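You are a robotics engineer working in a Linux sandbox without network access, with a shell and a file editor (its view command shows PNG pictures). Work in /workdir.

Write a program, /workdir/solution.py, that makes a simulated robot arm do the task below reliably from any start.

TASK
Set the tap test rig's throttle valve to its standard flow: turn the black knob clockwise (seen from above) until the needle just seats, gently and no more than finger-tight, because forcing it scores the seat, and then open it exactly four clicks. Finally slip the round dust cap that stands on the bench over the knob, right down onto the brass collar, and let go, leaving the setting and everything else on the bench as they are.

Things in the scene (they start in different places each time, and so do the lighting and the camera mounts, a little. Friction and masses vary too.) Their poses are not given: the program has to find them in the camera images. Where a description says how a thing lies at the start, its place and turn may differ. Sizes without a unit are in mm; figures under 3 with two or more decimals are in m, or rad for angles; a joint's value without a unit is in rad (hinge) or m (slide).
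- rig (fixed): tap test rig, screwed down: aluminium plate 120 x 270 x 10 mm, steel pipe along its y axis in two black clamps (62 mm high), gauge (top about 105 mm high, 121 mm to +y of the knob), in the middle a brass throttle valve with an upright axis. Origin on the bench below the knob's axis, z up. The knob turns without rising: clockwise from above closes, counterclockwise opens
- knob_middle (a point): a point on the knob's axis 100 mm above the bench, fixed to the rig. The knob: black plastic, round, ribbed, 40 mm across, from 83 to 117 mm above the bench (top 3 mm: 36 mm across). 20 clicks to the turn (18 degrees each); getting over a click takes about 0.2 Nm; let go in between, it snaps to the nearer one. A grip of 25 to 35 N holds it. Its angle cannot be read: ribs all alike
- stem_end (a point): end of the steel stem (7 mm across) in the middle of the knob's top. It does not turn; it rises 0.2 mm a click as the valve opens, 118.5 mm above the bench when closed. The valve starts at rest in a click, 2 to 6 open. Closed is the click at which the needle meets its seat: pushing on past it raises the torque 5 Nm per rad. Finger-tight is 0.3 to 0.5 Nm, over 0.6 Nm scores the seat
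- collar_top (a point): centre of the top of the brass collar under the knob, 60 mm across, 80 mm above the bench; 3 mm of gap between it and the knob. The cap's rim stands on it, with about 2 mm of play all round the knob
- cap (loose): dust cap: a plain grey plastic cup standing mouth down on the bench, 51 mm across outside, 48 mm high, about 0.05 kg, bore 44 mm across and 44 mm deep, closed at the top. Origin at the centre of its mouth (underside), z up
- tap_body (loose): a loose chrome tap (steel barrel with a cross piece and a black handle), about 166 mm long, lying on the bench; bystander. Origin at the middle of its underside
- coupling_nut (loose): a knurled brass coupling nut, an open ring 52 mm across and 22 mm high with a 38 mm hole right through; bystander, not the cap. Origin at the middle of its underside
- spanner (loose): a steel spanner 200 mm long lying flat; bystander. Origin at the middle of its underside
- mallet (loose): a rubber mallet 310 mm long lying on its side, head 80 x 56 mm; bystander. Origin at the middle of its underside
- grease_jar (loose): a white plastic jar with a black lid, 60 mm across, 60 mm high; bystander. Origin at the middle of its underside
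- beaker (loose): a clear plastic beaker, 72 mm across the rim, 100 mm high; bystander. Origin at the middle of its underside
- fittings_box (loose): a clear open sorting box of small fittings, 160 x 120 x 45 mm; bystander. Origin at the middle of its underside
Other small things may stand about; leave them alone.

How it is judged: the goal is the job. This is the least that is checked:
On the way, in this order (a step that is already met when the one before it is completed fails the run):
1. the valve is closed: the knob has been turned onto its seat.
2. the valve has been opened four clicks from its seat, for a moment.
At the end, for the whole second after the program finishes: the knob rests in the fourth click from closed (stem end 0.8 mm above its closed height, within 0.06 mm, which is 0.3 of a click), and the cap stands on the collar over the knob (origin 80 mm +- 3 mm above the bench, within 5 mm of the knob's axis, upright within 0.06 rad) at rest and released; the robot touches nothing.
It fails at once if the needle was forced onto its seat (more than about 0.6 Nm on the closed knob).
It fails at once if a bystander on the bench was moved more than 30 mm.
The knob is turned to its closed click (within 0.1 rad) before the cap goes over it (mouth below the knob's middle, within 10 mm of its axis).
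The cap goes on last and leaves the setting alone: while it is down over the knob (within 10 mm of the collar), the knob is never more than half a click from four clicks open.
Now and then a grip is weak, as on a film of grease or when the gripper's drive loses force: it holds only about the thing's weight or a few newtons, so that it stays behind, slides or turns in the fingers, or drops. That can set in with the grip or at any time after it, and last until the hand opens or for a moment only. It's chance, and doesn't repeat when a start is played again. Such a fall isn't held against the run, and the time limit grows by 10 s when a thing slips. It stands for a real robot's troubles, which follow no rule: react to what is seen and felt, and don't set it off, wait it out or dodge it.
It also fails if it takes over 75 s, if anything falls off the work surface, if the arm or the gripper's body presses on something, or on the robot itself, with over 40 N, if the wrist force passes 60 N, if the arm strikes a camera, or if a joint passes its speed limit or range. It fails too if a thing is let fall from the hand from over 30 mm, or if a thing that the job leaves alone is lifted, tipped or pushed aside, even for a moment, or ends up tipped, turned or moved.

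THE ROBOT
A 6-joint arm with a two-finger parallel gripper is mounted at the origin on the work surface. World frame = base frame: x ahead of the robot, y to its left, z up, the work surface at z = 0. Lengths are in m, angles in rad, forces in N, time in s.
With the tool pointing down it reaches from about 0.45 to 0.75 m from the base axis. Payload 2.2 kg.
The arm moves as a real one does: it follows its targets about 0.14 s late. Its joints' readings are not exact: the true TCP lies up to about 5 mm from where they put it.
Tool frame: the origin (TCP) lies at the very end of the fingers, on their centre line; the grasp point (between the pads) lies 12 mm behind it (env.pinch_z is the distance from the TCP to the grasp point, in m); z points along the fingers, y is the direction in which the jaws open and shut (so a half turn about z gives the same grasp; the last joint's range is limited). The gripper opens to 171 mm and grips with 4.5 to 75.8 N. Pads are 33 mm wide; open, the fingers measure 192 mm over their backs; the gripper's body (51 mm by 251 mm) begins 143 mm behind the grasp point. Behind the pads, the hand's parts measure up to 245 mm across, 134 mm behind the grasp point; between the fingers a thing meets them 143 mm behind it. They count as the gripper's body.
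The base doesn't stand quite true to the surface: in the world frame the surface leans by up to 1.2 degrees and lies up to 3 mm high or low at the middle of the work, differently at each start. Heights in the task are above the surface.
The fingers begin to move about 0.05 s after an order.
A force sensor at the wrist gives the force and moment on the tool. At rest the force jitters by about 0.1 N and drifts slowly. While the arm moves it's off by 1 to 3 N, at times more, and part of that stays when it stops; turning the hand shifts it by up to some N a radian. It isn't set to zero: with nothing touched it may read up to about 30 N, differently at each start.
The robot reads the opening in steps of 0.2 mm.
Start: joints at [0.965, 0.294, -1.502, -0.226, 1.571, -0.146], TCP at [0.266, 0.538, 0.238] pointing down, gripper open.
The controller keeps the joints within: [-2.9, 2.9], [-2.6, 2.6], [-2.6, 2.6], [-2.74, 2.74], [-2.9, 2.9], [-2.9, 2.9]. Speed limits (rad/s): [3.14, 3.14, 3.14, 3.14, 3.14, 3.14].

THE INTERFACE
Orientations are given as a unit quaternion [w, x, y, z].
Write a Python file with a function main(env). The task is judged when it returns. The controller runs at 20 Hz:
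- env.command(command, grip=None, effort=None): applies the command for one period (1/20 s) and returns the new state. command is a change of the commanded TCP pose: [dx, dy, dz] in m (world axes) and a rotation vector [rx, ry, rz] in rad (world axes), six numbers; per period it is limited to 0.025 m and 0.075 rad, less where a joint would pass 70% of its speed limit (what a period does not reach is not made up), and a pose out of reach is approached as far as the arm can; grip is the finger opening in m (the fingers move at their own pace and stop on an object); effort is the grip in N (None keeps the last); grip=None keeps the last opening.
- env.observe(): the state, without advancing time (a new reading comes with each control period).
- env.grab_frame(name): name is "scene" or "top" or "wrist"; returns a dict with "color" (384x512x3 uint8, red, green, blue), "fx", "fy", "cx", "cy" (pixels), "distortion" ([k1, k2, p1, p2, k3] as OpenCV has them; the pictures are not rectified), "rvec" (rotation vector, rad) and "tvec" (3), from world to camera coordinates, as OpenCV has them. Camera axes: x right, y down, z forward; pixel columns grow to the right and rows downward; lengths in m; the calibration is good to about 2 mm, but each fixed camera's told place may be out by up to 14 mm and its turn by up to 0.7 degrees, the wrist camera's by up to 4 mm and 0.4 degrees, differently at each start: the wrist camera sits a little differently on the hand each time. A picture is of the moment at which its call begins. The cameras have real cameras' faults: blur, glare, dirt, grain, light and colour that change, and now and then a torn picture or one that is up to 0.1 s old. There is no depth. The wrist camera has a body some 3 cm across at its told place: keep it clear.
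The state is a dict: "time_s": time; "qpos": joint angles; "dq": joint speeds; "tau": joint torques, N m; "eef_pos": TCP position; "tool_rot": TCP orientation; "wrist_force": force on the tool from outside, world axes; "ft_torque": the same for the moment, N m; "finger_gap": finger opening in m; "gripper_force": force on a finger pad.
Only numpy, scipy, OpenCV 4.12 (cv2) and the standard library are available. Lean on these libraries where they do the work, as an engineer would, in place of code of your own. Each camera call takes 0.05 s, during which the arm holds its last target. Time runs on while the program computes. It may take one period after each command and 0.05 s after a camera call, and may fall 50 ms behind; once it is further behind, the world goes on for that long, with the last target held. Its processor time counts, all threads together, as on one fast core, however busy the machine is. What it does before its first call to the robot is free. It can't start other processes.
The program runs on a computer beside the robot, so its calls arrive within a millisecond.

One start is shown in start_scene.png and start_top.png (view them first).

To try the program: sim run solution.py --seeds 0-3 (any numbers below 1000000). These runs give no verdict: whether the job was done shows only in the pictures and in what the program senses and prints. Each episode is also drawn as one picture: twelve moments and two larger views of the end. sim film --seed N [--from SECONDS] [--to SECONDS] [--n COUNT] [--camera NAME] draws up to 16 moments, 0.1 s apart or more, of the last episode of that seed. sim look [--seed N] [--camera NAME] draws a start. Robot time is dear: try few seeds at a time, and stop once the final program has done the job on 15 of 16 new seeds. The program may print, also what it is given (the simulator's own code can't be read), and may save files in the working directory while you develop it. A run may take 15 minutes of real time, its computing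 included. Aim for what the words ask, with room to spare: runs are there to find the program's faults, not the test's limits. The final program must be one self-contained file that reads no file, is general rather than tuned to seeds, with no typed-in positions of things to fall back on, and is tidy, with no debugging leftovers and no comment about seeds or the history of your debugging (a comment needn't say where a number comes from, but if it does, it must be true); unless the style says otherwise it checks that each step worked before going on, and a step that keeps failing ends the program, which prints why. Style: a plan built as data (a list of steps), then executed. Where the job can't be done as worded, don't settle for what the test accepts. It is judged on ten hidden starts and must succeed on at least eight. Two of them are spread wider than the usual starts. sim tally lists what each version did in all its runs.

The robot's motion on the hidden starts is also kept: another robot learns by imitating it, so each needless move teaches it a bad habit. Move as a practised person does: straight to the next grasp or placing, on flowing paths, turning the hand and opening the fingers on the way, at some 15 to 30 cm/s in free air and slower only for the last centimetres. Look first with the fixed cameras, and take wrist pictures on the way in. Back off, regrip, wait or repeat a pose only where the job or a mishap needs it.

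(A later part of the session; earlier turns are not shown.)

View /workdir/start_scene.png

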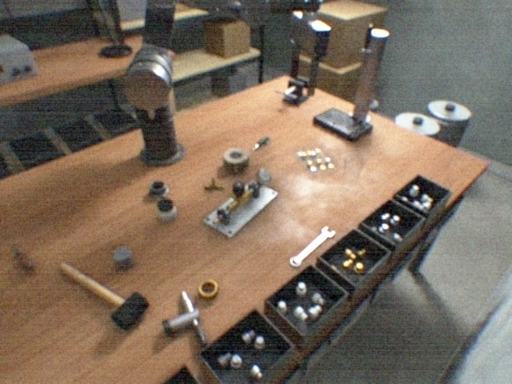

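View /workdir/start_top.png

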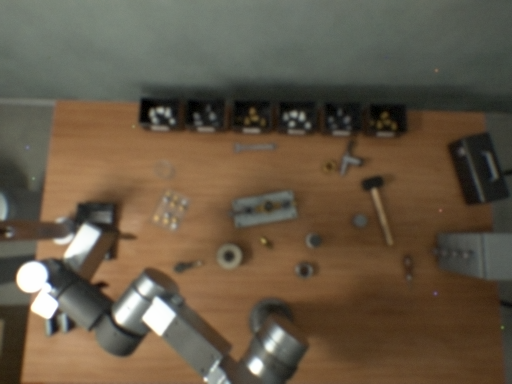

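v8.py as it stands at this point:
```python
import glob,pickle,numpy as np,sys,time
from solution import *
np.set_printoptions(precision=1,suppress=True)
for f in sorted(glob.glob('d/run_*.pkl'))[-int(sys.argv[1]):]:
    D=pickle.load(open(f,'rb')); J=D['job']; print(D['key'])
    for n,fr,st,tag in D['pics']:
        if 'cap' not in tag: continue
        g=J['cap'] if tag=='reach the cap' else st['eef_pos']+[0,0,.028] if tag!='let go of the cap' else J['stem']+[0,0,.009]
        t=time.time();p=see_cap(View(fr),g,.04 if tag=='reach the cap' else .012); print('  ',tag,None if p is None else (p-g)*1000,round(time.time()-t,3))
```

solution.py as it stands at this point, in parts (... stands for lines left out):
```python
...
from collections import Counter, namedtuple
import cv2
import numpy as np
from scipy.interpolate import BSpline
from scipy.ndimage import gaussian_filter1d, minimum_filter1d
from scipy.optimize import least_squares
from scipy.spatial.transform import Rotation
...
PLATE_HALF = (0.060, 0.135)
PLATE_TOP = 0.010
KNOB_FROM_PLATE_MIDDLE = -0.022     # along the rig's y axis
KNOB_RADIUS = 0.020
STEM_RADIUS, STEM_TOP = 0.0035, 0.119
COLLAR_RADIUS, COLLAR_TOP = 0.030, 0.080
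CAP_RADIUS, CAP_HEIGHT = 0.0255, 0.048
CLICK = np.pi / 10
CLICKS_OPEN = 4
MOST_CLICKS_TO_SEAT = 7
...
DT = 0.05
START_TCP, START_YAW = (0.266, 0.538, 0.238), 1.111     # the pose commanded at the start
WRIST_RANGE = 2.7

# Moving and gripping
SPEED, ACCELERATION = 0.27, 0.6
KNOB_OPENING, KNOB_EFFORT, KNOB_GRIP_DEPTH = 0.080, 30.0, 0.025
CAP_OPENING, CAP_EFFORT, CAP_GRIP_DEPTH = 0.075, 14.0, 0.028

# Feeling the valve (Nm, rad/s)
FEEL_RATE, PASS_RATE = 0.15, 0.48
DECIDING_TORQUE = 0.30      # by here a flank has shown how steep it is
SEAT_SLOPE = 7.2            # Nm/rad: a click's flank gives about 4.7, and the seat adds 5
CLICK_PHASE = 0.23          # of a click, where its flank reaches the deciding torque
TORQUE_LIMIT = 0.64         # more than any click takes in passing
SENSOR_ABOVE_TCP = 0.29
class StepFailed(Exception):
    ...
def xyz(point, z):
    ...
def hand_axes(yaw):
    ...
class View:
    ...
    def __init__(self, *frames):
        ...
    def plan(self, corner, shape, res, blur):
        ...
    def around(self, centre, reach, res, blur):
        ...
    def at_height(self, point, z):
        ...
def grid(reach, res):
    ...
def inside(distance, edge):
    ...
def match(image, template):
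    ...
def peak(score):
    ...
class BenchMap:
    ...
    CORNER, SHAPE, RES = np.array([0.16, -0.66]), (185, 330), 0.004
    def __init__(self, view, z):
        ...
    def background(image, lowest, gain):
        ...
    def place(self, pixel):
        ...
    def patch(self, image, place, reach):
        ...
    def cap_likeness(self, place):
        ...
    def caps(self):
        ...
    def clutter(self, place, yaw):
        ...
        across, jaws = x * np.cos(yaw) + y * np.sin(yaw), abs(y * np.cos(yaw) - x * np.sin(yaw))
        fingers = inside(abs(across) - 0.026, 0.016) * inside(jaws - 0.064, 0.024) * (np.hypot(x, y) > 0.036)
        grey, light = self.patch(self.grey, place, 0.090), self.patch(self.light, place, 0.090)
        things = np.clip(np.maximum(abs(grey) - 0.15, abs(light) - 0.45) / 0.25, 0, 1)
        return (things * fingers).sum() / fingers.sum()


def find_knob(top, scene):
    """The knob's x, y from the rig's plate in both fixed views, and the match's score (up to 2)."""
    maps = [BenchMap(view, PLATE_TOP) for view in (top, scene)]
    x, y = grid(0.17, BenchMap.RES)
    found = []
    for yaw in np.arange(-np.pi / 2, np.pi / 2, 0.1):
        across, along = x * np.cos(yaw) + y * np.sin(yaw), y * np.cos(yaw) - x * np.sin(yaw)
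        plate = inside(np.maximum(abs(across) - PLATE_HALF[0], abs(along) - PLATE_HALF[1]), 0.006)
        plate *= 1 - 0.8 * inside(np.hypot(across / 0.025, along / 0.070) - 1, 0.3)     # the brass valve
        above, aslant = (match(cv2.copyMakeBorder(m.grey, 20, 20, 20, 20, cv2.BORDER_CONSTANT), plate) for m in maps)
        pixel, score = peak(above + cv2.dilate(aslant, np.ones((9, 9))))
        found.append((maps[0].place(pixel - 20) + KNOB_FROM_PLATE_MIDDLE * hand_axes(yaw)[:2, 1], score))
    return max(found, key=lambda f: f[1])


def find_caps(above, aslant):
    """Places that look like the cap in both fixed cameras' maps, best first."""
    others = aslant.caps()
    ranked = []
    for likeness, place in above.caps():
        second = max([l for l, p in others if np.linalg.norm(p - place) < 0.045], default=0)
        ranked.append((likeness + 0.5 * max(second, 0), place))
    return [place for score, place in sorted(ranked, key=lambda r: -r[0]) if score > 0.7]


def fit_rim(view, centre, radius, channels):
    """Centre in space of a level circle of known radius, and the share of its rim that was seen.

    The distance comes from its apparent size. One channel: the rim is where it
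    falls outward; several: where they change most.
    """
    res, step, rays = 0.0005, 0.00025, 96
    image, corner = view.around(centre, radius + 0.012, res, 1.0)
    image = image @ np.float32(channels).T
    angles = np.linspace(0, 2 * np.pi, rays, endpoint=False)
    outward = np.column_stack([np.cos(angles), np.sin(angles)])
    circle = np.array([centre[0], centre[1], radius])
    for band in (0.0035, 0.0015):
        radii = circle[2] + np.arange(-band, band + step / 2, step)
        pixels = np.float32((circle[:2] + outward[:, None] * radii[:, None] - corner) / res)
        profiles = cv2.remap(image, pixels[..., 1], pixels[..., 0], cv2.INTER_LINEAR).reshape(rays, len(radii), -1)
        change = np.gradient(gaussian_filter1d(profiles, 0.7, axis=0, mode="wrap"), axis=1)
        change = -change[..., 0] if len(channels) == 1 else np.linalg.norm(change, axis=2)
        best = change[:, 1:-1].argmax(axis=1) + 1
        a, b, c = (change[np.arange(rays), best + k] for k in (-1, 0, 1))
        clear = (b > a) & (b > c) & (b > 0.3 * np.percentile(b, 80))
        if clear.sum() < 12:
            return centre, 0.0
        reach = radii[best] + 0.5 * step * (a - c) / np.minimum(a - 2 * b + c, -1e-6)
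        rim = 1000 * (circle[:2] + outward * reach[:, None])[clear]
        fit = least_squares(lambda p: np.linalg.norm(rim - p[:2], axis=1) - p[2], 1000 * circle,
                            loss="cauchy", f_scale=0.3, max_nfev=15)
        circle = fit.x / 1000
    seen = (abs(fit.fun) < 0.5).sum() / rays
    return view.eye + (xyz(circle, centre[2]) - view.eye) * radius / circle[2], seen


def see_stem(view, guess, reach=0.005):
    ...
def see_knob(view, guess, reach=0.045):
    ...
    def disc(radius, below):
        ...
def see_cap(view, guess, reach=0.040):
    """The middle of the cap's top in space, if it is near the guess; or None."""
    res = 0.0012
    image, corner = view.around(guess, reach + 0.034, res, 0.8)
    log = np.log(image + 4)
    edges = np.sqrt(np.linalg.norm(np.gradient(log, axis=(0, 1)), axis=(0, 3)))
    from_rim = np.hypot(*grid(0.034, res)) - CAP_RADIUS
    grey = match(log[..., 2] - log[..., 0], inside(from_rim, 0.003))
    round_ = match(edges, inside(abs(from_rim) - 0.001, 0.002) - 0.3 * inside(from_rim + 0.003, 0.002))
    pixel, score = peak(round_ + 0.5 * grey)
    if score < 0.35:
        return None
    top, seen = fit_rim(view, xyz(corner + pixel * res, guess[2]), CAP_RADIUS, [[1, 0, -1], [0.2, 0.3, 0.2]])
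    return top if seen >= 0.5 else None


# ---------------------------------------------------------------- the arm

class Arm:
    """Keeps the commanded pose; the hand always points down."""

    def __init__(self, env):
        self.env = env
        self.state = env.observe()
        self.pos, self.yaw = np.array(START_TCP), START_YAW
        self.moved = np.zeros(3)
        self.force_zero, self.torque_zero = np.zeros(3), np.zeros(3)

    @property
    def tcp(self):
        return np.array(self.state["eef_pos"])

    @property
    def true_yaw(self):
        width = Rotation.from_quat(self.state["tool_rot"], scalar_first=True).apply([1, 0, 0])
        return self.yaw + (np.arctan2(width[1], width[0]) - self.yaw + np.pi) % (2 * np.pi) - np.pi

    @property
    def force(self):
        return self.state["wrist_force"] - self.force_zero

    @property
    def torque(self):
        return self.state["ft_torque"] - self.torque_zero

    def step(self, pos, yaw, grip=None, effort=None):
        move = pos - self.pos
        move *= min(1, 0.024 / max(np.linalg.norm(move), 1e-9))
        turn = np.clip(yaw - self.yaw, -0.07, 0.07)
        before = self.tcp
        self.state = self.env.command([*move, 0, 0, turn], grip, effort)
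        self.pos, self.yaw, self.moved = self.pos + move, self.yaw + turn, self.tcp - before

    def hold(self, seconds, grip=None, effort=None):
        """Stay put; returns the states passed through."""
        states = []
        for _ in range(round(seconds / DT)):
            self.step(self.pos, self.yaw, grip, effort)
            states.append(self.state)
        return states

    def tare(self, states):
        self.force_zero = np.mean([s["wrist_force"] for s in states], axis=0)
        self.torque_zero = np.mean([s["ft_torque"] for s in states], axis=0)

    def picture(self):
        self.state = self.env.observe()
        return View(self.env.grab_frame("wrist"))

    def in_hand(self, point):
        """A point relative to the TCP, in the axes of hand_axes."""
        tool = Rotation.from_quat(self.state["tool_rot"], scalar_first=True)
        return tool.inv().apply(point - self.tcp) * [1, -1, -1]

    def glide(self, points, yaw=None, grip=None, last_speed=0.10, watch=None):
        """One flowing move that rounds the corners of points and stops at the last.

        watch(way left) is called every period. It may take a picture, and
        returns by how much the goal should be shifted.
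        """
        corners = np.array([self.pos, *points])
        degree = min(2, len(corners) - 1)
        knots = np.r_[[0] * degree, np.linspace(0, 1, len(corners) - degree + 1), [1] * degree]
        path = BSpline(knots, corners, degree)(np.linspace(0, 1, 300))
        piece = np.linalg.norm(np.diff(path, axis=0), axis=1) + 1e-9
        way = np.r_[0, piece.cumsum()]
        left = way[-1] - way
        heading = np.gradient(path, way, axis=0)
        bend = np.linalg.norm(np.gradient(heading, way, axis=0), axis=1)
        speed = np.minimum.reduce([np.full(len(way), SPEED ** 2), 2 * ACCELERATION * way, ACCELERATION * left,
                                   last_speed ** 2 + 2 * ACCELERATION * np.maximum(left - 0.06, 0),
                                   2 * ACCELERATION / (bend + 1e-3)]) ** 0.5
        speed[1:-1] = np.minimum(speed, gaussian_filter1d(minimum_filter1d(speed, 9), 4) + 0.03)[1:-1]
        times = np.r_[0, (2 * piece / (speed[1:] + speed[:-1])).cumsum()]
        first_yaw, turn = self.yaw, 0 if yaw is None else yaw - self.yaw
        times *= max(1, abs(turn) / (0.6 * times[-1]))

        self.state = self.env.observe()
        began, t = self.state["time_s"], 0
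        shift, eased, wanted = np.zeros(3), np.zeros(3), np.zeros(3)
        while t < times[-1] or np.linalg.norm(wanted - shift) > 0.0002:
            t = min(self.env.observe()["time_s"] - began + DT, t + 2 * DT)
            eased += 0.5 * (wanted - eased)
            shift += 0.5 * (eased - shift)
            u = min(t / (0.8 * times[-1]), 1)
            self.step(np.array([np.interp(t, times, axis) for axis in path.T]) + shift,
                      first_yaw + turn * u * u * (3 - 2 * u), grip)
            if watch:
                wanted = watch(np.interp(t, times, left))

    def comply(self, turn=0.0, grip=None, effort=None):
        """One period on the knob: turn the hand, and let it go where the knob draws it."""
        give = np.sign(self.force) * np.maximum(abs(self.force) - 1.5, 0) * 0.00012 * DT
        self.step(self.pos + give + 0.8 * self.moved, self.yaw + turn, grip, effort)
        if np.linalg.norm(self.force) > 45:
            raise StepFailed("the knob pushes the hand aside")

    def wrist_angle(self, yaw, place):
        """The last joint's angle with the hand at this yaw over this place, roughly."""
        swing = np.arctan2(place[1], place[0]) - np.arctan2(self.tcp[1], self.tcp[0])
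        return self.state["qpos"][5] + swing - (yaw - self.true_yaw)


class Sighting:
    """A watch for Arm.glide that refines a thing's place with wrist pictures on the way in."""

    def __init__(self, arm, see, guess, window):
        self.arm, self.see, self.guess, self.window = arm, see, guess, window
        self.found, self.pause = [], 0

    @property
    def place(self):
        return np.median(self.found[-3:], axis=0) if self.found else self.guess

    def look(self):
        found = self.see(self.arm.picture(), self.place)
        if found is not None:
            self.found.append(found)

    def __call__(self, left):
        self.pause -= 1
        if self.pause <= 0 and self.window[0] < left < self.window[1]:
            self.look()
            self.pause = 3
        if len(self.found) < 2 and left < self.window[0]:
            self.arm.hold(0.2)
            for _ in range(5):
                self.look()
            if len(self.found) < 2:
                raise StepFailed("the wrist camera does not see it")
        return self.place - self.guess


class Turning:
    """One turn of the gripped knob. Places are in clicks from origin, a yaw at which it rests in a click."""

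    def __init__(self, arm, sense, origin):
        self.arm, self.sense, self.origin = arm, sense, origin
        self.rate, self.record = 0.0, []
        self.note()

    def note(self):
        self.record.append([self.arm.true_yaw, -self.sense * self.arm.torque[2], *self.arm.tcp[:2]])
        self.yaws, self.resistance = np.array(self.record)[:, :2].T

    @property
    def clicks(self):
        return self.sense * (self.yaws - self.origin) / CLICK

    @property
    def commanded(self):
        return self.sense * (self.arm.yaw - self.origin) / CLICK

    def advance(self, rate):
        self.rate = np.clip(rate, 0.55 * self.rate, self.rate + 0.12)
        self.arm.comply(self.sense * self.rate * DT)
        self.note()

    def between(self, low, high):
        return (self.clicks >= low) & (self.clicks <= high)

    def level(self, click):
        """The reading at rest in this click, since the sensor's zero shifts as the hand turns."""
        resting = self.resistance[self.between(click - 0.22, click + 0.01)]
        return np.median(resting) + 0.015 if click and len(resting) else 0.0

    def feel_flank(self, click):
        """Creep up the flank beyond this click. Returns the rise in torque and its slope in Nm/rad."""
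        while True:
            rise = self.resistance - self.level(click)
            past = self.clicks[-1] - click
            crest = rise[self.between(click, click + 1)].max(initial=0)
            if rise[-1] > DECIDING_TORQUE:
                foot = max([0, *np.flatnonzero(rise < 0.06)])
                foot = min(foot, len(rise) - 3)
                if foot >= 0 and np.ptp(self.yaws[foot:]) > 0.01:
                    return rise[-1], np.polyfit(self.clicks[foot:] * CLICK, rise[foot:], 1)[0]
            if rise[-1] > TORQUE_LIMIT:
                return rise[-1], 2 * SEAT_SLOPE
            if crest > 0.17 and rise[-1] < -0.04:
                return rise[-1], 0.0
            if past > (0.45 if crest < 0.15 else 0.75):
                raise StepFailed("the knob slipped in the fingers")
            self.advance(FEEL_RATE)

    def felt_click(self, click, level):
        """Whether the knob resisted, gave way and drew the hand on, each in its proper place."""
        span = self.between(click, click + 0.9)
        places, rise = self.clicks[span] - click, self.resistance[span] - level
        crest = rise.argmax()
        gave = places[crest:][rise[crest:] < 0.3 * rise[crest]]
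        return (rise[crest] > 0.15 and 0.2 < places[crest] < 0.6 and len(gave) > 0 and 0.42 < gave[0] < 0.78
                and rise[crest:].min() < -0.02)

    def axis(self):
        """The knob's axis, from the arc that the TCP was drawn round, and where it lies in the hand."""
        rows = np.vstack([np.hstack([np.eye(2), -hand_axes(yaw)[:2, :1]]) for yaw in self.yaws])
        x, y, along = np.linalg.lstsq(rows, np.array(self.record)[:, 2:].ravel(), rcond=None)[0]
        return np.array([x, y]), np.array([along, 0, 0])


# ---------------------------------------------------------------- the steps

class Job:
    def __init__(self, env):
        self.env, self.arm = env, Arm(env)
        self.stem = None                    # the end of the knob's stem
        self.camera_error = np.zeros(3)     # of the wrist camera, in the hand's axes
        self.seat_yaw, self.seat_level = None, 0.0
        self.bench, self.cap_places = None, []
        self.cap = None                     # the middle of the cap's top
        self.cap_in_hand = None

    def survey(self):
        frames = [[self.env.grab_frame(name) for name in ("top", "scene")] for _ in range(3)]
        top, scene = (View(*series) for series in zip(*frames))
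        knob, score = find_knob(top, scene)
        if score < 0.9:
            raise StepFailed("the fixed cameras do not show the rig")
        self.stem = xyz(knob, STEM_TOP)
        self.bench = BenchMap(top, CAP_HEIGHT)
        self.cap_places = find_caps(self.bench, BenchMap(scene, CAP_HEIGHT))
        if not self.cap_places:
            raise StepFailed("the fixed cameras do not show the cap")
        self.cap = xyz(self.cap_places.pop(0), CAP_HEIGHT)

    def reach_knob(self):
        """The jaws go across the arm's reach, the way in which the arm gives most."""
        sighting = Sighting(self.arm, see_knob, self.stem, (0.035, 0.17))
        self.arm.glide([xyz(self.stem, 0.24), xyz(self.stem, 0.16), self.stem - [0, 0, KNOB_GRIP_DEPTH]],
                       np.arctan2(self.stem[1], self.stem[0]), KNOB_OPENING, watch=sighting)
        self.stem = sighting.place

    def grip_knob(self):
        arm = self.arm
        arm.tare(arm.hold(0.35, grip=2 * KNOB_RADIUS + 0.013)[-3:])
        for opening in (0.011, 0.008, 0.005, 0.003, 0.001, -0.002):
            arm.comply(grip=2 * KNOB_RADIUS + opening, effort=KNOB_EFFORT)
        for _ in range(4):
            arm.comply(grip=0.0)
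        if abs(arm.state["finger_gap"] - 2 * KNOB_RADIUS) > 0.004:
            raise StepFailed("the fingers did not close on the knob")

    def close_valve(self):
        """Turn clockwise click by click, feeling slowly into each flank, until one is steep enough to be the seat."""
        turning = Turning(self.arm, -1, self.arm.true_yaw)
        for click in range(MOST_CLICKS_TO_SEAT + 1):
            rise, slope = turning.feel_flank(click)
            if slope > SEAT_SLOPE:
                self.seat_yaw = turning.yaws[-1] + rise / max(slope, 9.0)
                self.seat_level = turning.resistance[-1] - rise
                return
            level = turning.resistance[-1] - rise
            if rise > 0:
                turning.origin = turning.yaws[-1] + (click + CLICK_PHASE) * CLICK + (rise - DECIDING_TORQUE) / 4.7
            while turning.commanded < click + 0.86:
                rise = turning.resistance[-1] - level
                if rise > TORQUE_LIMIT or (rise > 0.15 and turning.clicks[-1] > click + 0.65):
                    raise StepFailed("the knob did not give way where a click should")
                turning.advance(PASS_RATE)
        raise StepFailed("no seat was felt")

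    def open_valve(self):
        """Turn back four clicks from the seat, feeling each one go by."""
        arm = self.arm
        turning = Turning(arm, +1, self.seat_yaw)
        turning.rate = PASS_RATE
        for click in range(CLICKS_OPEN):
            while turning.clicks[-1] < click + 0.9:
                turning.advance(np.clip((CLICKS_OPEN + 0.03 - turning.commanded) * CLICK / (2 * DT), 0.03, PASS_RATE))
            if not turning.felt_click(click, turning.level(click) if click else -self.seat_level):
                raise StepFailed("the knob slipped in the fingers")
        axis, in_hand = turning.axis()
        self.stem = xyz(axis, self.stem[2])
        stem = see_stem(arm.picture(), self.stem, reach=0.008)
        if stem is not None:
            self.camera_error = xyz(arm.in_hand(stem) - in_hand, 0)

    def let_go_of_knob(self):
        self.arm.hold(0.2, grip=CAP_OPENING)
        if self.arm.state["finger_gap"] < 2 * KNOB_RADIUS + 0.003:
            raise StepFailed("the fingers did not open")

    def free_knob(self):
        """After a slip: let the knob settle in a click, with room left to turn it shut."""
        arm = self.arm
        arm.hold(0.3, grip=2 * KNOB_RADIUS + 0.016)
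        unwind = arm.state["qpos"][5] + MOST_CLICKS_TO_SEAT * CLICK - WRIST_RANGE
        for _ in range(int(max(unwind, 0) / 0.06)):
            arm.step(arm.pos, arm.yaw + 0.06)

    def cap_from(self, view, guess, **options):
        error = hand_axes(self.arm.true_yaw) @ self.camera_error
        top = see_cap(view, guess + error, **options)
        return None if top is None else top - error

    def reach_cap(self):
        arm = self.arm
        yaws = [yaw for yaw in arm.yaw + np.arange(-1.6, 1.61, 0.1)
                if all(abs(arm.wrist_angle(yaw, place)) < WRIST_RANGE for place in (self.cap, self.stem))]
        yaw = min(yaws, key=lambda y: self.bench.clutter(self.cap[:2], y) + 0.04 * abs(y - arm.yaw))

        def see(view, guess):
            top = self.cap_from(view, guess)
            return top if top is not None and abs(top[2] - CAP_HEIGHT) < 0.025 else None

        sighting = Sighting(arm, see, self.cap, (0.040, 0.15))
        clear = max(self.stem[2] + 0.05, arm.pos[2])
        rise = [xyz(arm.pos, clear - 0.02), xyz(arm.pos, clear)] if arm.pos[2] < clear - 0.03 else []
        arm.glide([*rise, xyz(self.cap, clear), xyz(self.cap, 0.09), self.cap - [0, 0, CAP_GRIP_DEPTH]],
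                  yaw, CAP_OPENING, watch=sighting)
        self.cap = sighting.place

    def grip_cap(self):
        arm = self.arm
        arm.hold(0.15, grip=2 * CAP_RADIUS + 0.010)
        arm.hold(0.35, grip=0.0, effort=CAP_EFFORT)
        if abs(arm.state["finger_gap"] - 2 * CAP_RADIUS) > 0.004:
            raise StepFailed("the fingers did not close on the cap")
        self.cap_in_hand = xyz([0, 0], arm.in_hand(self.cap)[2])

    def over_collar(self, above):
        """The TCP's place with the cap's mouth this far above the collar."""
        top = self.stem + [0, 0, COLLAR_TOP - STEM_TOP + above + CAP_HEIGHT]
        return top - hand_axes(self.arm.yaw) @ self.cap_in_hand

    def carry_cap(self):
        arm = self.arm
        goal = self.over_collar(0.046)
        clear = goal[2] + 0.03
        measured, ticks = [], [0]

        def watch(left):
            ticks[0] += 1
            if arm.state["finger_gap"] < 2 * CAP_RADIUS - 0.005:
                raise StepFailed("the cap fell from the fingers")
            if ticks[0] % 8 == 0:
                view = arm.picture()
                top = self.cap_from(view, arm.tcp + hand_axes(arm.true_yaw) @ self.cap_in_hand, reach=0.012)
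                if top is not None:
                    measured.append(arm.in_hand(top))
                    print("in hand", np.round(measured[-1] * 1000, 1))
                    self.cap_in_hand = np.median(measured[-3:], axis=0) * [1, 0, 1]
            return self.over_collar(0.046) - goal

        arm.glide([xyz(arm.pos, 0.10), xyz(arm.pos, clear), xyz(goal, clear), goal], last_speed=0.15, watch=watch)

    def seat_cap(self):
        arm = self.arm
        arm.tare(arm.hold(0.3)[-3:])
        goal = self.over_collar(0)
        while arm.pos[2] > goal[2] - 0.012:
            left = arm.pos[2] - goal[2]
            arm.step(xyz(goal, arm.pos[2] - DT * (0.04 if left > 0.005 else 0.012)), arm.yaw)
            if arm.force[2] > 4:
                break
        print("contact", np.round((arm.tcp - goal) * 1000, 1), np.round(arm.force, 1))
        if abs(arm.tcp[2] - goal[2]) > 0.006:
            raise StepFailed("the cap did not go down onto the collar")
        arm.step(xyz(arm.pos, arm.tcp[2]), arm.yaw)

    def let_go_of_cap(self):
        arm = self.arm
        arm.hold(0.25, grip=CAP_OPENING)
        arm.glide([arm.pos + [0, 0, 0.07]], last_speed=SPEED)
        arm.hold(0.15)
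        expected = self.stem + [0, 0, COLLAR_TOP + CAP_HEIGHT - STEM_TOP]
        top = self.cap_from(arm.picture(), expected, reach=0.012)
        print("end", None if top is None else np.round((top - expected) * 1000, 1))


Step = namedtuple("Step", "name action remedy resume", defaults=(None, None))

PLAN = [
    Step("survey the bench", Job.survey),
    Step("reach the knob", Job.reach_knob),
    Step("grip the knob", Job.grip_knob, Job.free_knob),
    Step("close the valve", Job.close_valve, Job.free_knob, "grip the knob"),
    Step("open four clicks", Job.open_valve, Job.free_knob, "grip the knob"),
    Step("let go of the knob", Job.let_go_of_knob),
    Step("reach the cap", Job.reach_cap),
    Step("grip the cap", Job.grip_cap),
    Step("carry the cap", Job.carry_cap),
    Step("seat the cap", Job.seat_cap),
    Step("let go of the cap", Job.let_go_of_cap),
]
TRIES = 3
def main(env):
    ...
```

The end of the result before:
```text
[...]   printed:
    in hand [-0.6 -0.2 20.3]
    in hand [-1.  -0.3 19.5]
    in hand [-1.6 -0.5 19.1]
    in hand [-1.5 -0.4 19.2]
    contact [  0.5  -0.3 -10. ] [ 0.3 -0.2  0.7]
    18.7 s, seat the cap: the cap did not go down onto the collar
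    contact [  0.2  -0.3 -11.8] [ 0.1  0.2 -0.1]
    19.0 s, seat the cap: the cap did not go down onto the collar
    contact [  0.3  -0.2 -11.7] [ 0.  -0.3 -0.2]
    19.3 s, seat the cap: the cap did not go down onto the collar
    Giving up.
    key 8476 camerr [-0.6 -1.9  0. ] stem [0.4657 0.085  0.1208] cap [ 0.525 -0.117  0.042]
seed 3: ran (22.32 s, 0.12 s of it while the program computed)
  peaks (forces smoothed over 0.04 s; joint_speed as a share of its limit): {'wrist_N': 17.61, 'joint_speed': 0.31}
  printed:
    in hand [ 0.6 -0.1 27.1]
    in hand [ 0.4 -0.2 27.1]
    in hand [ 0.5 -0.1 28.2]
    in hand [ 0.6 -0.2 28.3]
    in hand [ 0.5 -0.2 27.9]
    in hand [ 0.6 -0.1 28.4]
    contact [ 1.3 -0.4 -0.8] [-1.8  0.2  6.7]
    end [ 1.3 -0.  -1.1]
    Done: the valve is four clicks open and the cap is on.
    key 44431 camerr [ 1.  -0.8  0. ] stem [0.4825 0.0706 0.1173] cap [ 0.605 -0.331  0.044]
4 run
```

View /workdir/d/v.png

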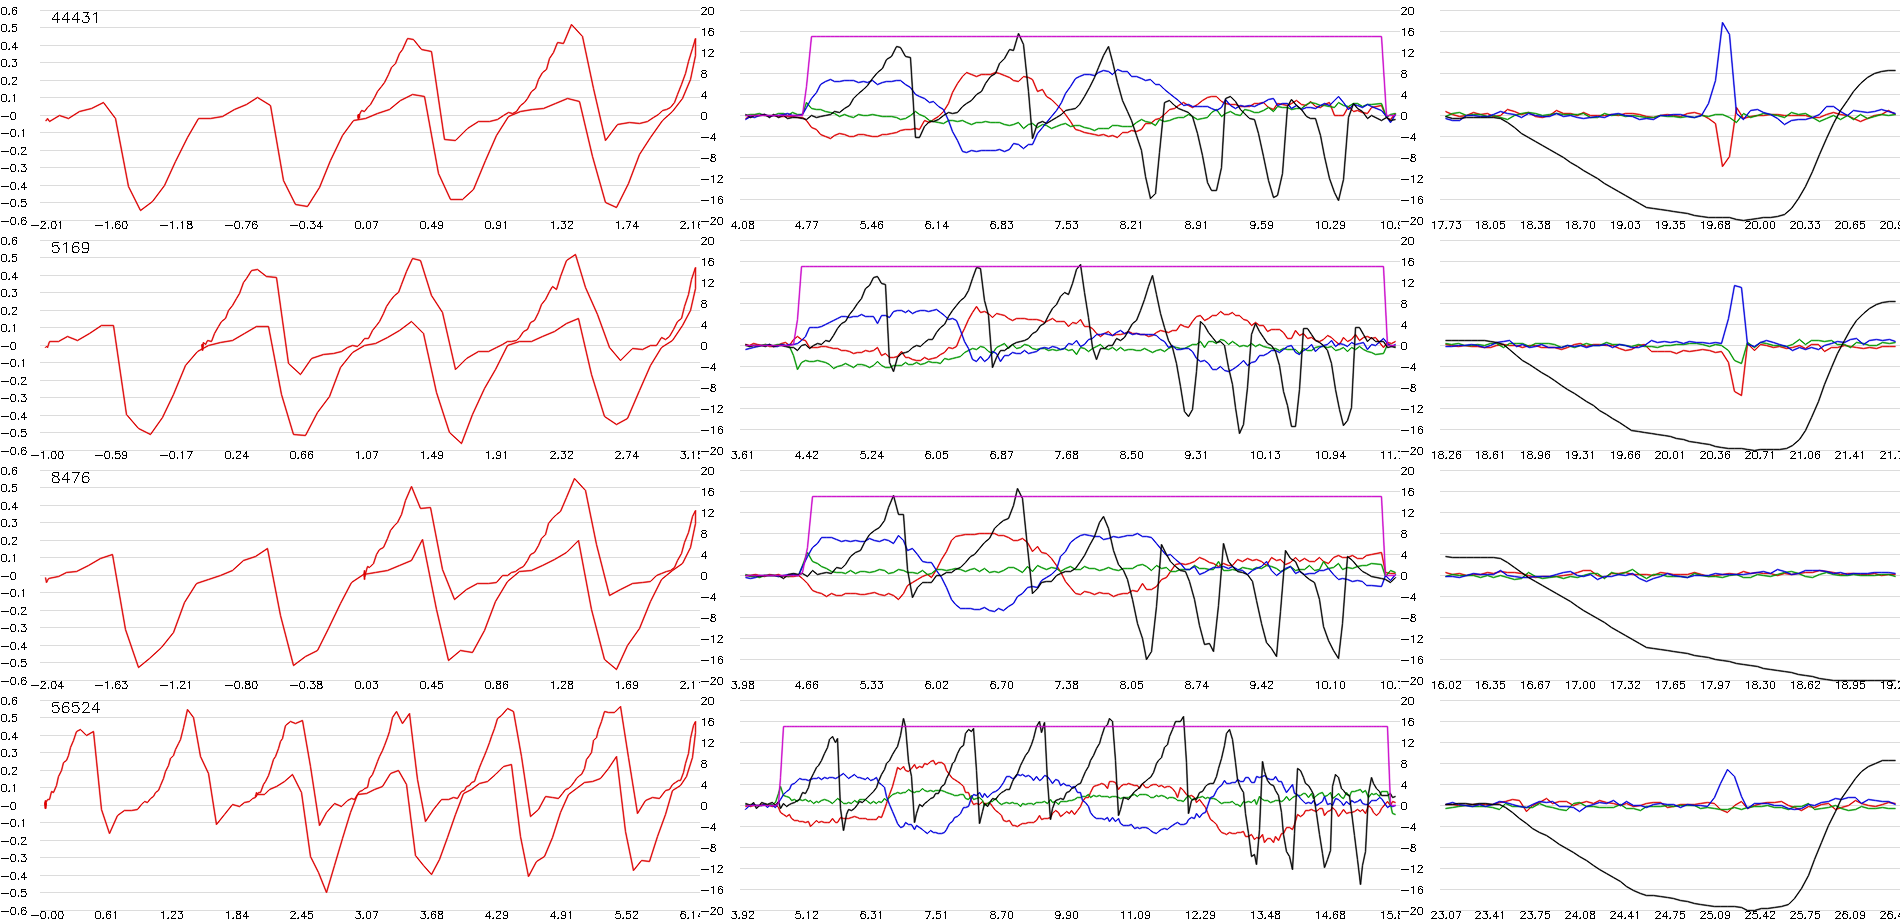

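```bash
cd /workdir; cat > v9.py <<'E'
import glob,pickle,numpy as np,sys,time
from solution import *
np.set_printoptions(precision=1,suppress=True)
rows=[]
for f in sorted(glob.glob('d/run_*.pkl'))[-int(sys.argv[1]):]:
    D=pickle.load(open(f,'rb')); J=D['job']; row=[]
    P=[p for p in D['pics'] if 'cap' in p[3]]; P=[p for p in P if p[3]=='reach the cap'][-1:]+[p for p in P if p[3]=='carry the cap'][:4]+P[-1:]
    for n,fr,st,tag in P:
        g=J['cap'] if tag=='reach the cap' else st['eef_pos']+[0,0,.028] if tag!='let go of the cap' else J['stem']+[0,0,.009]
        v=View(fr);p=see_cap(v,g,.04 if tag=='reach the cap' else .012)
        im,c=v.around(g,.0375,.00025,.5); im=np.clip(im[...,::-1]*140/im.mean(),0,255).astype('u1').copy()
        if p is not None:
            q=v.at_height(p,g[2]); r=CAP_RADIUS*(v.eye[2]-g[2])/(v.eye[2]-p[2])
            for a in np.arange(0,6.28,.2): cv2.circle(im,tuple(int(round(x)) for x in ((q[:2]+r*np.array([np.cos(a),np.sin(a)])-c)/.00025)[::-1]),1,(0,255,0),-1)
            cv2.putText(im,str((p-g)*1000),(5,15),0,.5,(255,255,255))
        row.append(im[:300,:300])
    rows.append(np.hstack(row+[row[0]*0]*(6-len(row))))
cv2.imwrite('d/v.png',np.vstack(rows))
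E
python3 v9.py 4
```

View /workdir/d/v.png

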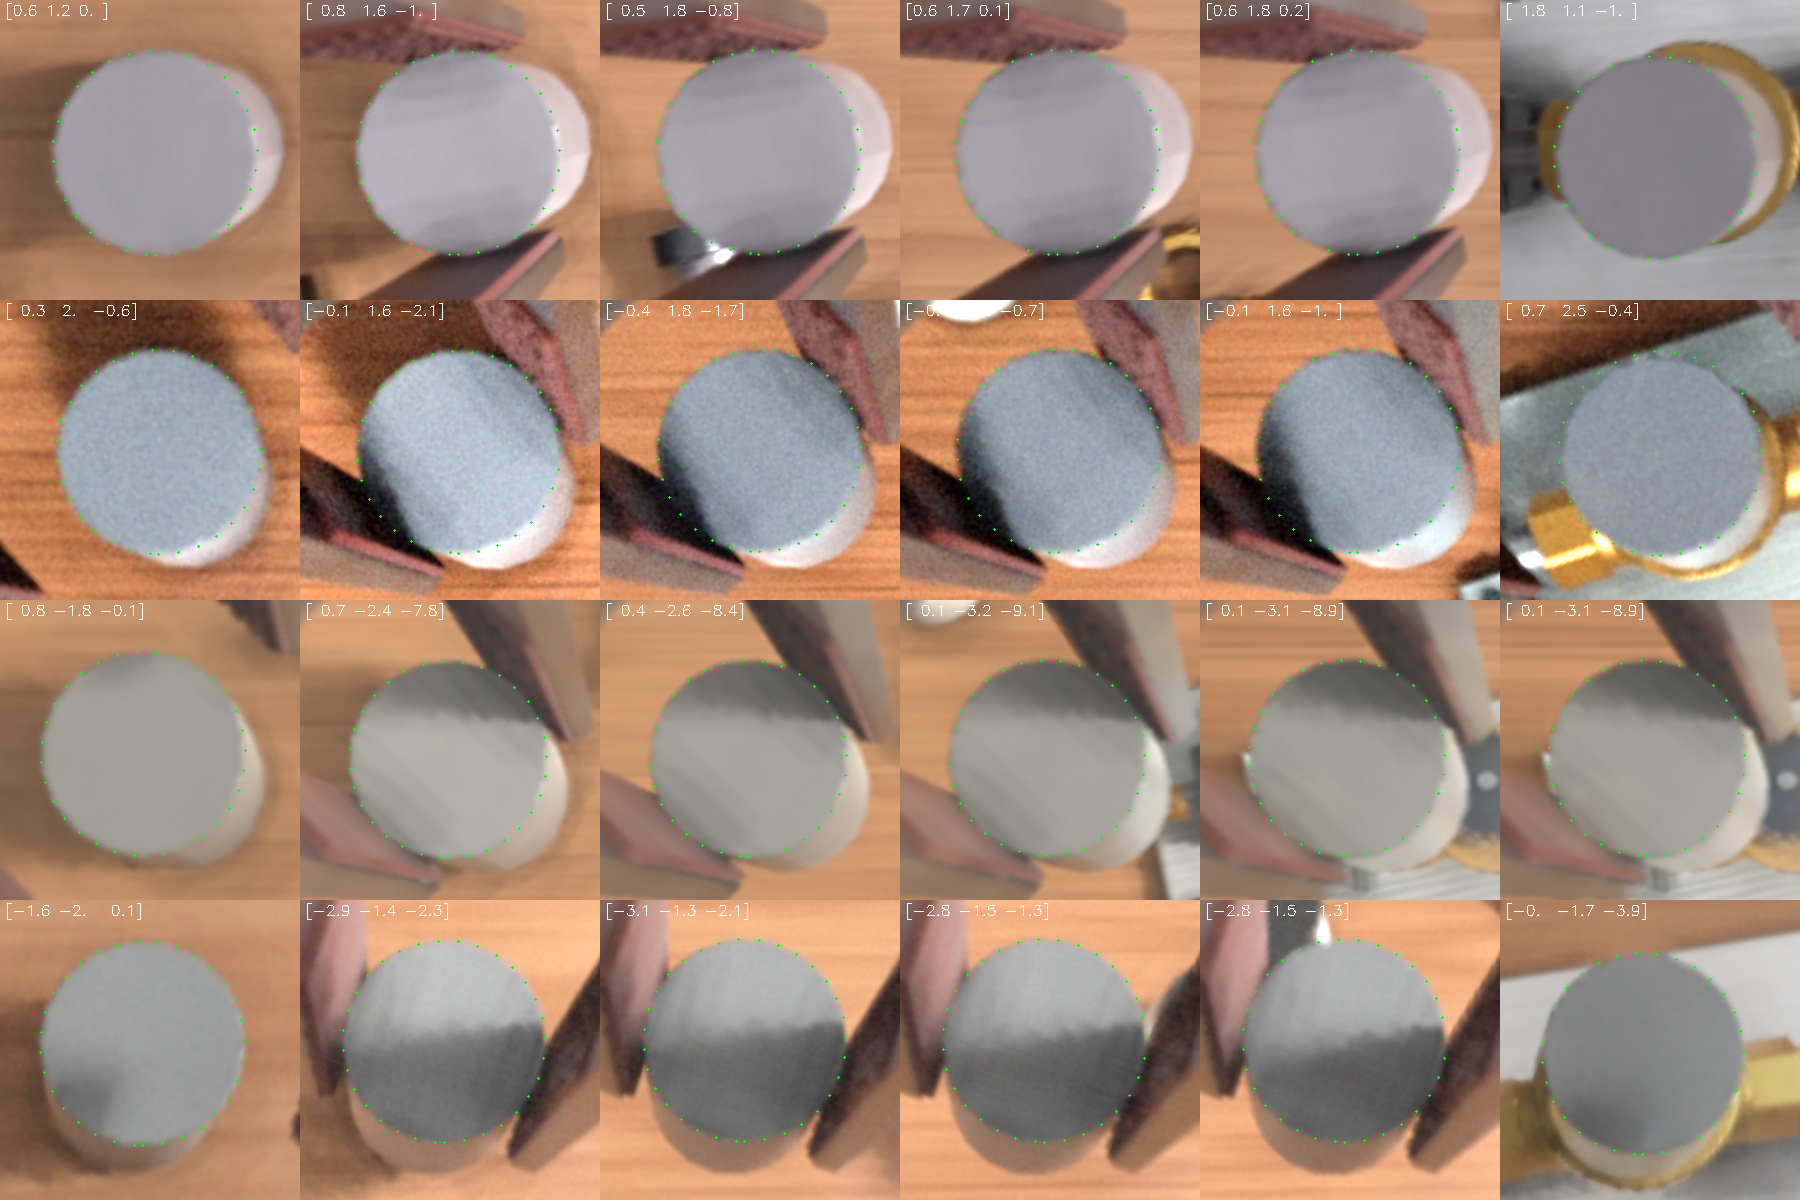

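```bash
cd /workdir; python3 - <<'E'
s=open('solution.py').read()
def between(a,b,new):
    global s
    i=s.index(a); j=s.index(b,i) if b else len(s); s=s[:i]+new+s[j:]
between("    def cap_from(",None,'''    def find_cap(self, view, guess, reach=0.040):
        """see_cap, corrected for the wrist camera's error, and only at about the guess's height."""
        error = hand_axes(self.arm.true_yaw) @ self.camera_error
        top = see_cap(view, guess + error, reach)
        return top - error if top is not None and abs(top[2] - guess[2]) < 0.022 else None

    def cap_top(self, above_collar=0.0):
        """Where the cap's top is with its mouth this far above the collar."""
        return self.stem + [0, 0, COLLAR_TOP - STEM_TOP + above_collar + CAP_HEIGHT]

    def reach_cap(self):
        arm = self.arm
        goal = self.cap - [0, 0, CAP_GRIP_DEPTH]
        if np.linalg.norm((goal - arm.pos)[:2]) < 0.010:
            points, yaw = [goal], arm.yaw
        else:
            yaws = [yaw for yaw in arm.yaw + np.arange(-16, 17) * 0.1
                    if all(abs(arm.wrist_angle(yaw, place)) < WRIST_RANGE for place in (self.cap, self.stem))]
            yaw = min(yaws, key=lambda y: self.bench.clutter(self.cap[:2], y) + 0.08 * abs(y - arm.yaw))
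            clear = max(self.stem[2], self.cap[2]) + 0.045
            rise = [xyz(arm.pos, clear - 0.02), xyz(arm.pos, clear)] if arm.pos[2] < clear - 0.02 else []
            points = [*rise, xyz(goal, clear + 0.001), xyz(goal, min(goal[2] + 0.07, clear - 0.02)), goal]
        sighting = Sighting(arm, self.find_cap, self.cap, (0.040, 0.15))
        arm.glide(points, yaw, CAP_OPENING, watch=sighting)
        self.cap = sighting.place

    def grip_cap(self):
        arm = self.arm
        arm.hold(0.15, grip=2 * CAP_RADIUS + 0.010)
        arm.hold(0.30, grip=0.0, effort=CAP_EFFORT)
        self.cap_in_hand = xyz([0, 0], arm.in_hand(self.cap)[2])
        self.check_holding()

    def check_holding(self):
        if abs(self.arm.state["finger_gap"] - 2 * CAP_RADIUS) > 0.005:
            raise StepFailed("the cap is not in the fingers")

    def measure_cap_in_hand(self):
        """Returns how far it has slid down since the last look. The jaws centre it across themselves."""
        arm = self.arm
        view = arm.picture()
        top = self.find_cap(view, arm.tcp + hand_axes(arm.true_yaw) @ self.cap_in_hand, reach=0.012)
        if top is None:
            return 0.0
        before, self.cap_in_hand = self.cap_in_hand, arm.in_hand(top) * [1, 0, 1]
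        return before[2] - self.cap_in_hand[2]

    def over_collar(self, height):
        """The TCP's place with the cap's mouth this far above the collar."""
        return self.cap_top(height) - hand_axes(self.arm.yaw) @ self.cap_in_hand

    def carry_cap(self):
        arm = self.arm
        start, goal = arm.pos, self.over_collar(CAP_HOVER)
        clear = goal[2] + 0.03
        looks = ["lifted", "arriving"]

        def watch(left):
            self.check_holding()
            if looks[:1] == ["lifted"] and arm.tcp[2] > start[2] + 0.020:
                looks.pop(0)
                if self.measure_cap_in_hand() > 0.006:
                    raise StepFailed("the cap slides in the fingers")
            elif looks and left < 0.07:
                looks.clear()
                self.measure_cap_in_hand()
            return np.zeros(3) if looks else self.over_collar(CAP_HOVER) - goal

        rise = [xyz(start, 0.10)] if start[2] < 0.08 else []
        arm.glide([*rise, xyz(start, clear), xyz(goal, clear), goal], last_speed=0.15, watch=watch)

    def lower_cap(self, goal):
        """Lower the hand towards goal until the cap touches; returns whether a touch was felt."""
        arm, trim = self.arm, np.zeros(3)
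        while arm.pos[2] > goal[2] - 0.009:
            self.check_holding()
            speed = np.interp(arm.pos[2] - goal[2], [0.003, 0.012, 0.024, 0.032], [0.012, 0.06, 0.06, 0.03])
            trim = np.clip(trim + 0.15 * (goal - arm.tcp), -0.002, 0.002)
            arm.step(xyz(goal + trim, arm.pos[2] - speed * DT), arm.yaw)
            if arm.force[2] > 3.5:
                return True
        return False

    def seat_cap(self):
        """In a weak grip the cap slides up unfelt when it meets the collar; the last step looks at it."""
        arm = self.arm
        self.measure_cap_in_hand()
        arm.tare(arm.hold(0.2)[-2:])
        goal = self.over_collar(0)
        for _ in range(5):
            self.collar_felt = self.lower_cap(goal)
            print("contact", np.round((arm.tcp - goal) * 1000, 1), np.round(arm.force, 1), np.round(self.cap_in_hand*1000,1)) #DEV
            if arm.tcp[2] < goal[2] + 0.012:
                arm.step(xyz(arm.pos, arm.tcp[2]), arm.yaw)
                return
            # The rim has caught on the knob. The knob lies towards the point of contact.
            arm.step(xyz(arm.pos, arm.tcp[2]), arm.yaw)
            lever = [0, 0, self.cap_in_hand[2] - CAP_HEIGHT - SENSOR_ABOVE_TCP]
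            moment = arm.torque - np.cross(lever, arm.force)
            towards = np.array([-moment[1], moment[0], 0])
            print("caught", np.round(arm.force, 2), np.round(arm.torque, 3), np.round(towards/arm.force[2]*1000, 1)) #DEV
            goal = goal + 0.002 * towards / np.linalg.norm(towards)
            arm.glide([xyz(arm.pos, arm.tcp[2] + 0.005), xyz(goal, arm.tcp[2] + 0.005)])
            arm.tare(arm.hold(0.2)[-2:])
        raise StepFailed("the cap does not go over the knob")

    def let_go_of_cap(self):
        arm = self.arm
        arm.hold(0.2, grip=CAP_OPENING)
        if arm.state["finger_gap"] < 2 * CAP_RADIUS + 0.003:
            raise StepFailed("the fingers did not open")
        arm.glide([xyz(arm.pos, self.cap_top()[2] + 0.045)], last_speed=SPEED)

    def check_cap(self):
        """The cap must be seen on the collar; if it does not stand out there, felt on it and the knob hidden."""
        self.arm.hold(0.15)
        for _ in range(3):
            view = self.arm.picture()
            top = self.find_cap(view, self.cap_top(), reach=0.012)
            print("end", None if top is None else np.round((top - self.cap_top()) * 1000, 1)) #DEV
            if top is not None and np.linalg.norm((top - self.cap_top())[:2]) < 0.006:
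                return
        if not self.collar_felt or see_stem(view, self.stem) is not None:
            raise StepFailed("the cap is not on the collar")

    def try_another_cap(self):
        """What the fixed cameras took for the cap is not it: try the next likeliest thing."""
        if self.cap_places:
            self.cap = xyz(self.cap_places.pop(0), CAP_HEIGHT)

    def recover_cap(self):
        """Put the cap back if it is still held, or else look for where it has come to stand."""
        arm = self.arm
        self.collar_felt = False
        if abs(arm.state["finger_gap"] - 2 * CAP_RADIUS) < 0.005:
            down = self.cap - hand_axes(arm.yaw) @ self.cap_in_hand
            over = [xyz(arm.pos, 0.18), xyz(down, 0.18)] if np.linalg.norm((down - arm.pos)[:2]) > 0.03 else []
            arm.glide([*over, xyz(down, min(arm.pos[2], down[2] + 0.04)), down + [0, 0, 0.002]], last_speed=0.06)
            arm.hold(0.1)
        arm.hold(0.4, grip=CAP_OPENING + 0.015)
        here = arm.pos
        for lookout in (None, xyz(here, 0.26), xyz(self.cap, 0.26), xyz(self.stem, 0.26)):
            if lookout is not None:
                arm.glide([lookout], grip=0.16, last_speed=SPEED)
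                arm.hold(0.2)
            view = arm.picture()
            if self.find_cap(view, self.cap_top(), reach=0.008) is not None:
                arm.glide([xyz(arm.pos, max(arm.pos[2], self.cap_top()[2] + 0.03) + 0.001)])
                return "check the cap"
            guesses = [self.cap, self.cap_top(STEM_TOP - COLLAR_TOP)]
            if lookout is not None:
                self.bench = BenchMap(view, CAP_HEIGHT)
                guesses += [xyz(place, CAP_HEIGHT) for likeness, place in self.bench.caps() if likeness > 0.45]
            for guess in guesses:
                top = self.find_cap(view, guess, reach=0.020)
                if top is not None and is_plain_grey(view, top):
                    self.cap = top
                    return "reach the cap"
        raise StepFailed("the cap is nowhere to be seen standing mouth down")


# After a failed step its remedy runs, and the plan goes on at the step the remedy names, or else repeats the step.
Step = namedtuple("Step", "name action remedy", defaults=[None])

PLAN = [
    Step("survey the bench", Job.survey),
    Step("reach the knob", Job.reach_knob, Job.back_off_and_survey),
    Step("grip the knob", Job.grip_knob, Job.free_knob),
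    Step("close the valve", Job.close_valve, Job.free_knob),
    Step("open four clicks", Job.open_valve, Job.free_knob),
    Step("let go of the knob", Job.let_go_of_knob),
    Step("reach the cap", Job.reach_cap, Job.recover_cap),
    Step("grip the cap", Job.grip_cap, Job.recover_cap),
    Step("carry the cap", Job.carry_cap, Job.recover_cap),
    Step("seat the cap", Job.seat_cap, Job.recover_cap),
    Step("let go of the cap", Job.let_go_of_cap),
    Step("check the cap", Job.check_cap, Job.recover_cap),
]
TRIES = 4


def main(env):
    job, failures, index = Job(env), Counter(), 0
    names = [step.name for step in PLAN]
    try:
        while index < len(PLAN):
            step = PLAN[index]
            try:
                step.action(job)
                index += 1
            except StepFailed as reason:
                print(f"{env.observe()['time_s']:.1f} s, {step.name}: {reason}")
                failures[step.name] += 1
                if failures[step.name] == TRIES:
                    raise StepFailed(f"'{step.name}' failed {TRIES} times") from reason
                if step.remedy:
                    index = names.index(step.remedy(job))
    except StepFailed as reason:
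        print(f"Stopped: {reason}.")
    else:
        print("Done: the valve is four clicks open and the cap is on the collar.")
''')
between("    def try_another_cap","    def recover_cap","")
s=s.replace('''            arm.step(arm.pos, arm.yaw + 0.06)
''','''            arm.step(arm.pos, arm.yaw + 0.06)
        return "grip the knob"

    def back_off_and_survey(self):
        """The knob is not where it seemed to be: get out of the top camera's way and look again."""
        self.arm.glide([xyz(self.arm.pos, START_TCP[2]), START_TCP], START_YAW, last_speed=SPEED)
        return "survey the bench"
''')
s=s.replace('''self.bench, self.cap_places = None, []''','''self.bench = None                   # a map of the bench about the cap''')
s=s.replace('''        self.cap_in_hand = None
''','''        self.cap_in_hand = None
        self.collar_felt = False
''')
between("        self.cap_places = find_caps","\n    def reach_knob",'''        cap, score = find_cap_roughly(self.bench, BenchMap(scene, CAP_HEIGHT))
        if score < 0.7:
            raise StepFailed("the fixed cameras do not show the cap")
        self.cap = xyz(cap, CAP_HEIGHT)
''')
between("def find_caps(","\n\ndef fit_rim",'''def find_cap_roughly(above, aslant):
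    """The x, y that looks most like the cap in both fixed cameras' maps, and its score (up to 1.5)."""
    others = aslant.caps()
    found = [(None, 0.0)]
    for likeness, place in above.caps():
        second = max([0] + [other for other, p in others if np.linalg.norm(p - place) < 0.045])
        found.append((place, likeness + 0.5 * second))
    return max(found, key=lambda f: f[1])
''')
s=s.replace("find_knob(","find_knob_roughly(")
s=s.replace('''    return top if seen >= 0.5 else None
''','''    return top if seen >= 0.5 else None


def is_plain_grey(view, top):
    """Whether a round top is the cap's closed end, not a black lid, a brass ring or the cap's open mouth."""
    res = 0.001
    log = np.log(view.around(top, 0.060, res, 0.7)[0] + 4)
    x, y = grid(0.060, res)
    radius = np.hypot(x, y)
    disc, around = radius < CAP_RADIUS - 0.003, radius > CAP_RADIUS + 0.012
    light, blue = log.mean(axis=2), log[..., 2] - log[..., 0]
    edges = np.hypot(*np.gradient(light))
    return (np.percentile(light[disc], 75) > np.median(light[around]) - 0.45
            and np.median(blue[disc]) > np.median(blue[around]) - 0.15
            and np.percentile(edges[disc], 90) < 0.08)
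''')
s=s.replace("0.075, 14.0, 0.028\n","0.075, 14.0, 0.030\nCAP_HOVER = 0.046       # of its mouth above the collar, before it goes over the knob\n")
open('solution.py','w').write(s)
E
cat > inj.txt <<'E'

_oc=Job.over_collar
_k=[0]
_seat=Job.seat_cap
def _test(job):
    arm=job.arm
    job.measure_cap_in_hand()
    for b in ([4,0],[-4,0],[0,4],[0,-4],[4,4]):
        b=np.r_[b,0]/1000
        arm.glide([job.over_collar(0.046)+b]); arm.tare(arm.hold(0.3)[-2:])
        goal=job.over_collar(0)+b; job.lower_cap(goal); out=[(arm.force.round(2),arm.torque.round(3))]
        z=arm.tcp[2]-goal[2]
        for i in range(3):
            arm.step(xyz(arm.pos,z+goal[2]),arm.yaw); out.append((arm.force.round(2),arm.torque.round(3)))
        print(b*1000,round(z*1000,1),*['\n   %s %s'%o for o in out])
        arm.glide([xyz(arm.pos,goal[2]+0.046)])
    job.stem=job.stem+[0.003,-0.003,0]
    _seat(job)
PLAN[9]=PLAN[9]._replace(action=_test)
E
sed -i 's/w(s.remedy,.remedy.)/w(s.remedy,"remedy")/' wrap.txt
cat solution.py inj.txt wrap.txt > dev.py; sim run dev.py --seeds 3
```

```text
seed 3: ran (32.02 s, 0.12 s of it while the program computed)
  peaks (forces smoothed over 0.04 s; joint_speed as a share of its limit): {'wrist_N': 19.19, 'joint_speed': 0.28}
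  printed:
    [4. 0. 0.] 35.6 
       [-4.89  0.56 10.18] [-0.021  1.677 -0.018] 
       [-3.73  0.25 13.8 ] [-0.119  1.368  0.022] 
       [-2.32  0.21 12.39] [ 0.044  0.977 -0.014] 
       [2.76 0.35 3.71] [-0.034 -0.706 -0.001]
    [-4.  0.  0.] 32.5 
       [-4.08  0.25  7.23] [ 0.062  0.861 -0.013] 
       [-5.62 -0.72  9.52] [-0.049  1.419 -0.012] 
       [ 5.56  0.21 -0.19] [ 0.058 -1.858  0.027] 
       [ 7.03 -1.04 -3.95] [-0.264 -2.209 -0.016]
    [0. 4. 0.] 31.7 
       [-6.9   0.26 12.1 ] [ 0.035  2.259 -0.056] 
       [-7.17  1.41 15.26] [ 0.437  2.549 -0.124] 
       [-2.46  2.48 11.33] [ 0.545  0.939 -0.056] 
       [0.67 0.68 3.37] [ 0.113 -0.226  0.012]
    [ 0. -4.  0.] 35.8 
       [-4.27 -1.85  7.3 ] [-0.346  1.254  0.075] 
       [-2.59 -1.13  9.01] [-0.458  0.892  0.088] 
       [-0.23 -2.47  7.04] [-0.548  0.141  0.017] 
       [ 0.55 -1.19  4.93] [-0.491 -0.169  0.006]
    [4. 4. 0.] 33.3 
       [-10.24   0.71  16.97] [ 0.05   3.592 -0.1  ] 
       [-10.44   1.88  18.41] [ 0.437  3.612 -0.125] 
       [-6.1   2.98 14.47] [ 0.624  2.269 -0.108] 
       [-0.34  1.4   5.13] [ 0.428  0.267 -0.037]
    contact [ 0.1 -2.5 40.4] [-3.3 -2.3  6.4] [ 3.1 -0.  35.1]
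    caught [-3.23 -3.57 10.38] [-0.918  1.154  0.042] [-17.1  15.7   0. ]
    contact [ 0.2 -0.4 38.9] [ 0.4 -1.4  3.8] [ 3.1 -0.  35.1]
    caught [-1.03 -2.24  7.14] [-0.399  0.365  0.04 ] [-7.6 39.3  0. ]
    contact [0.1 0.7 2.7] [-6.3  2.6  7.8] [ 3.1 -0.  35.1]
    end [-2.3  2.6 -1.5]
    Done: the valve is four clicks open and the cap is on the collar.
    key 44431 camerr [ 1.  -0.8  0. ] stem [0.4855 0.0676 0.1171] cap [ 0.605 -0.331  0.044]
seed 3 drawn, picture: /workdir/pics/film_41_3.png
1 run
```

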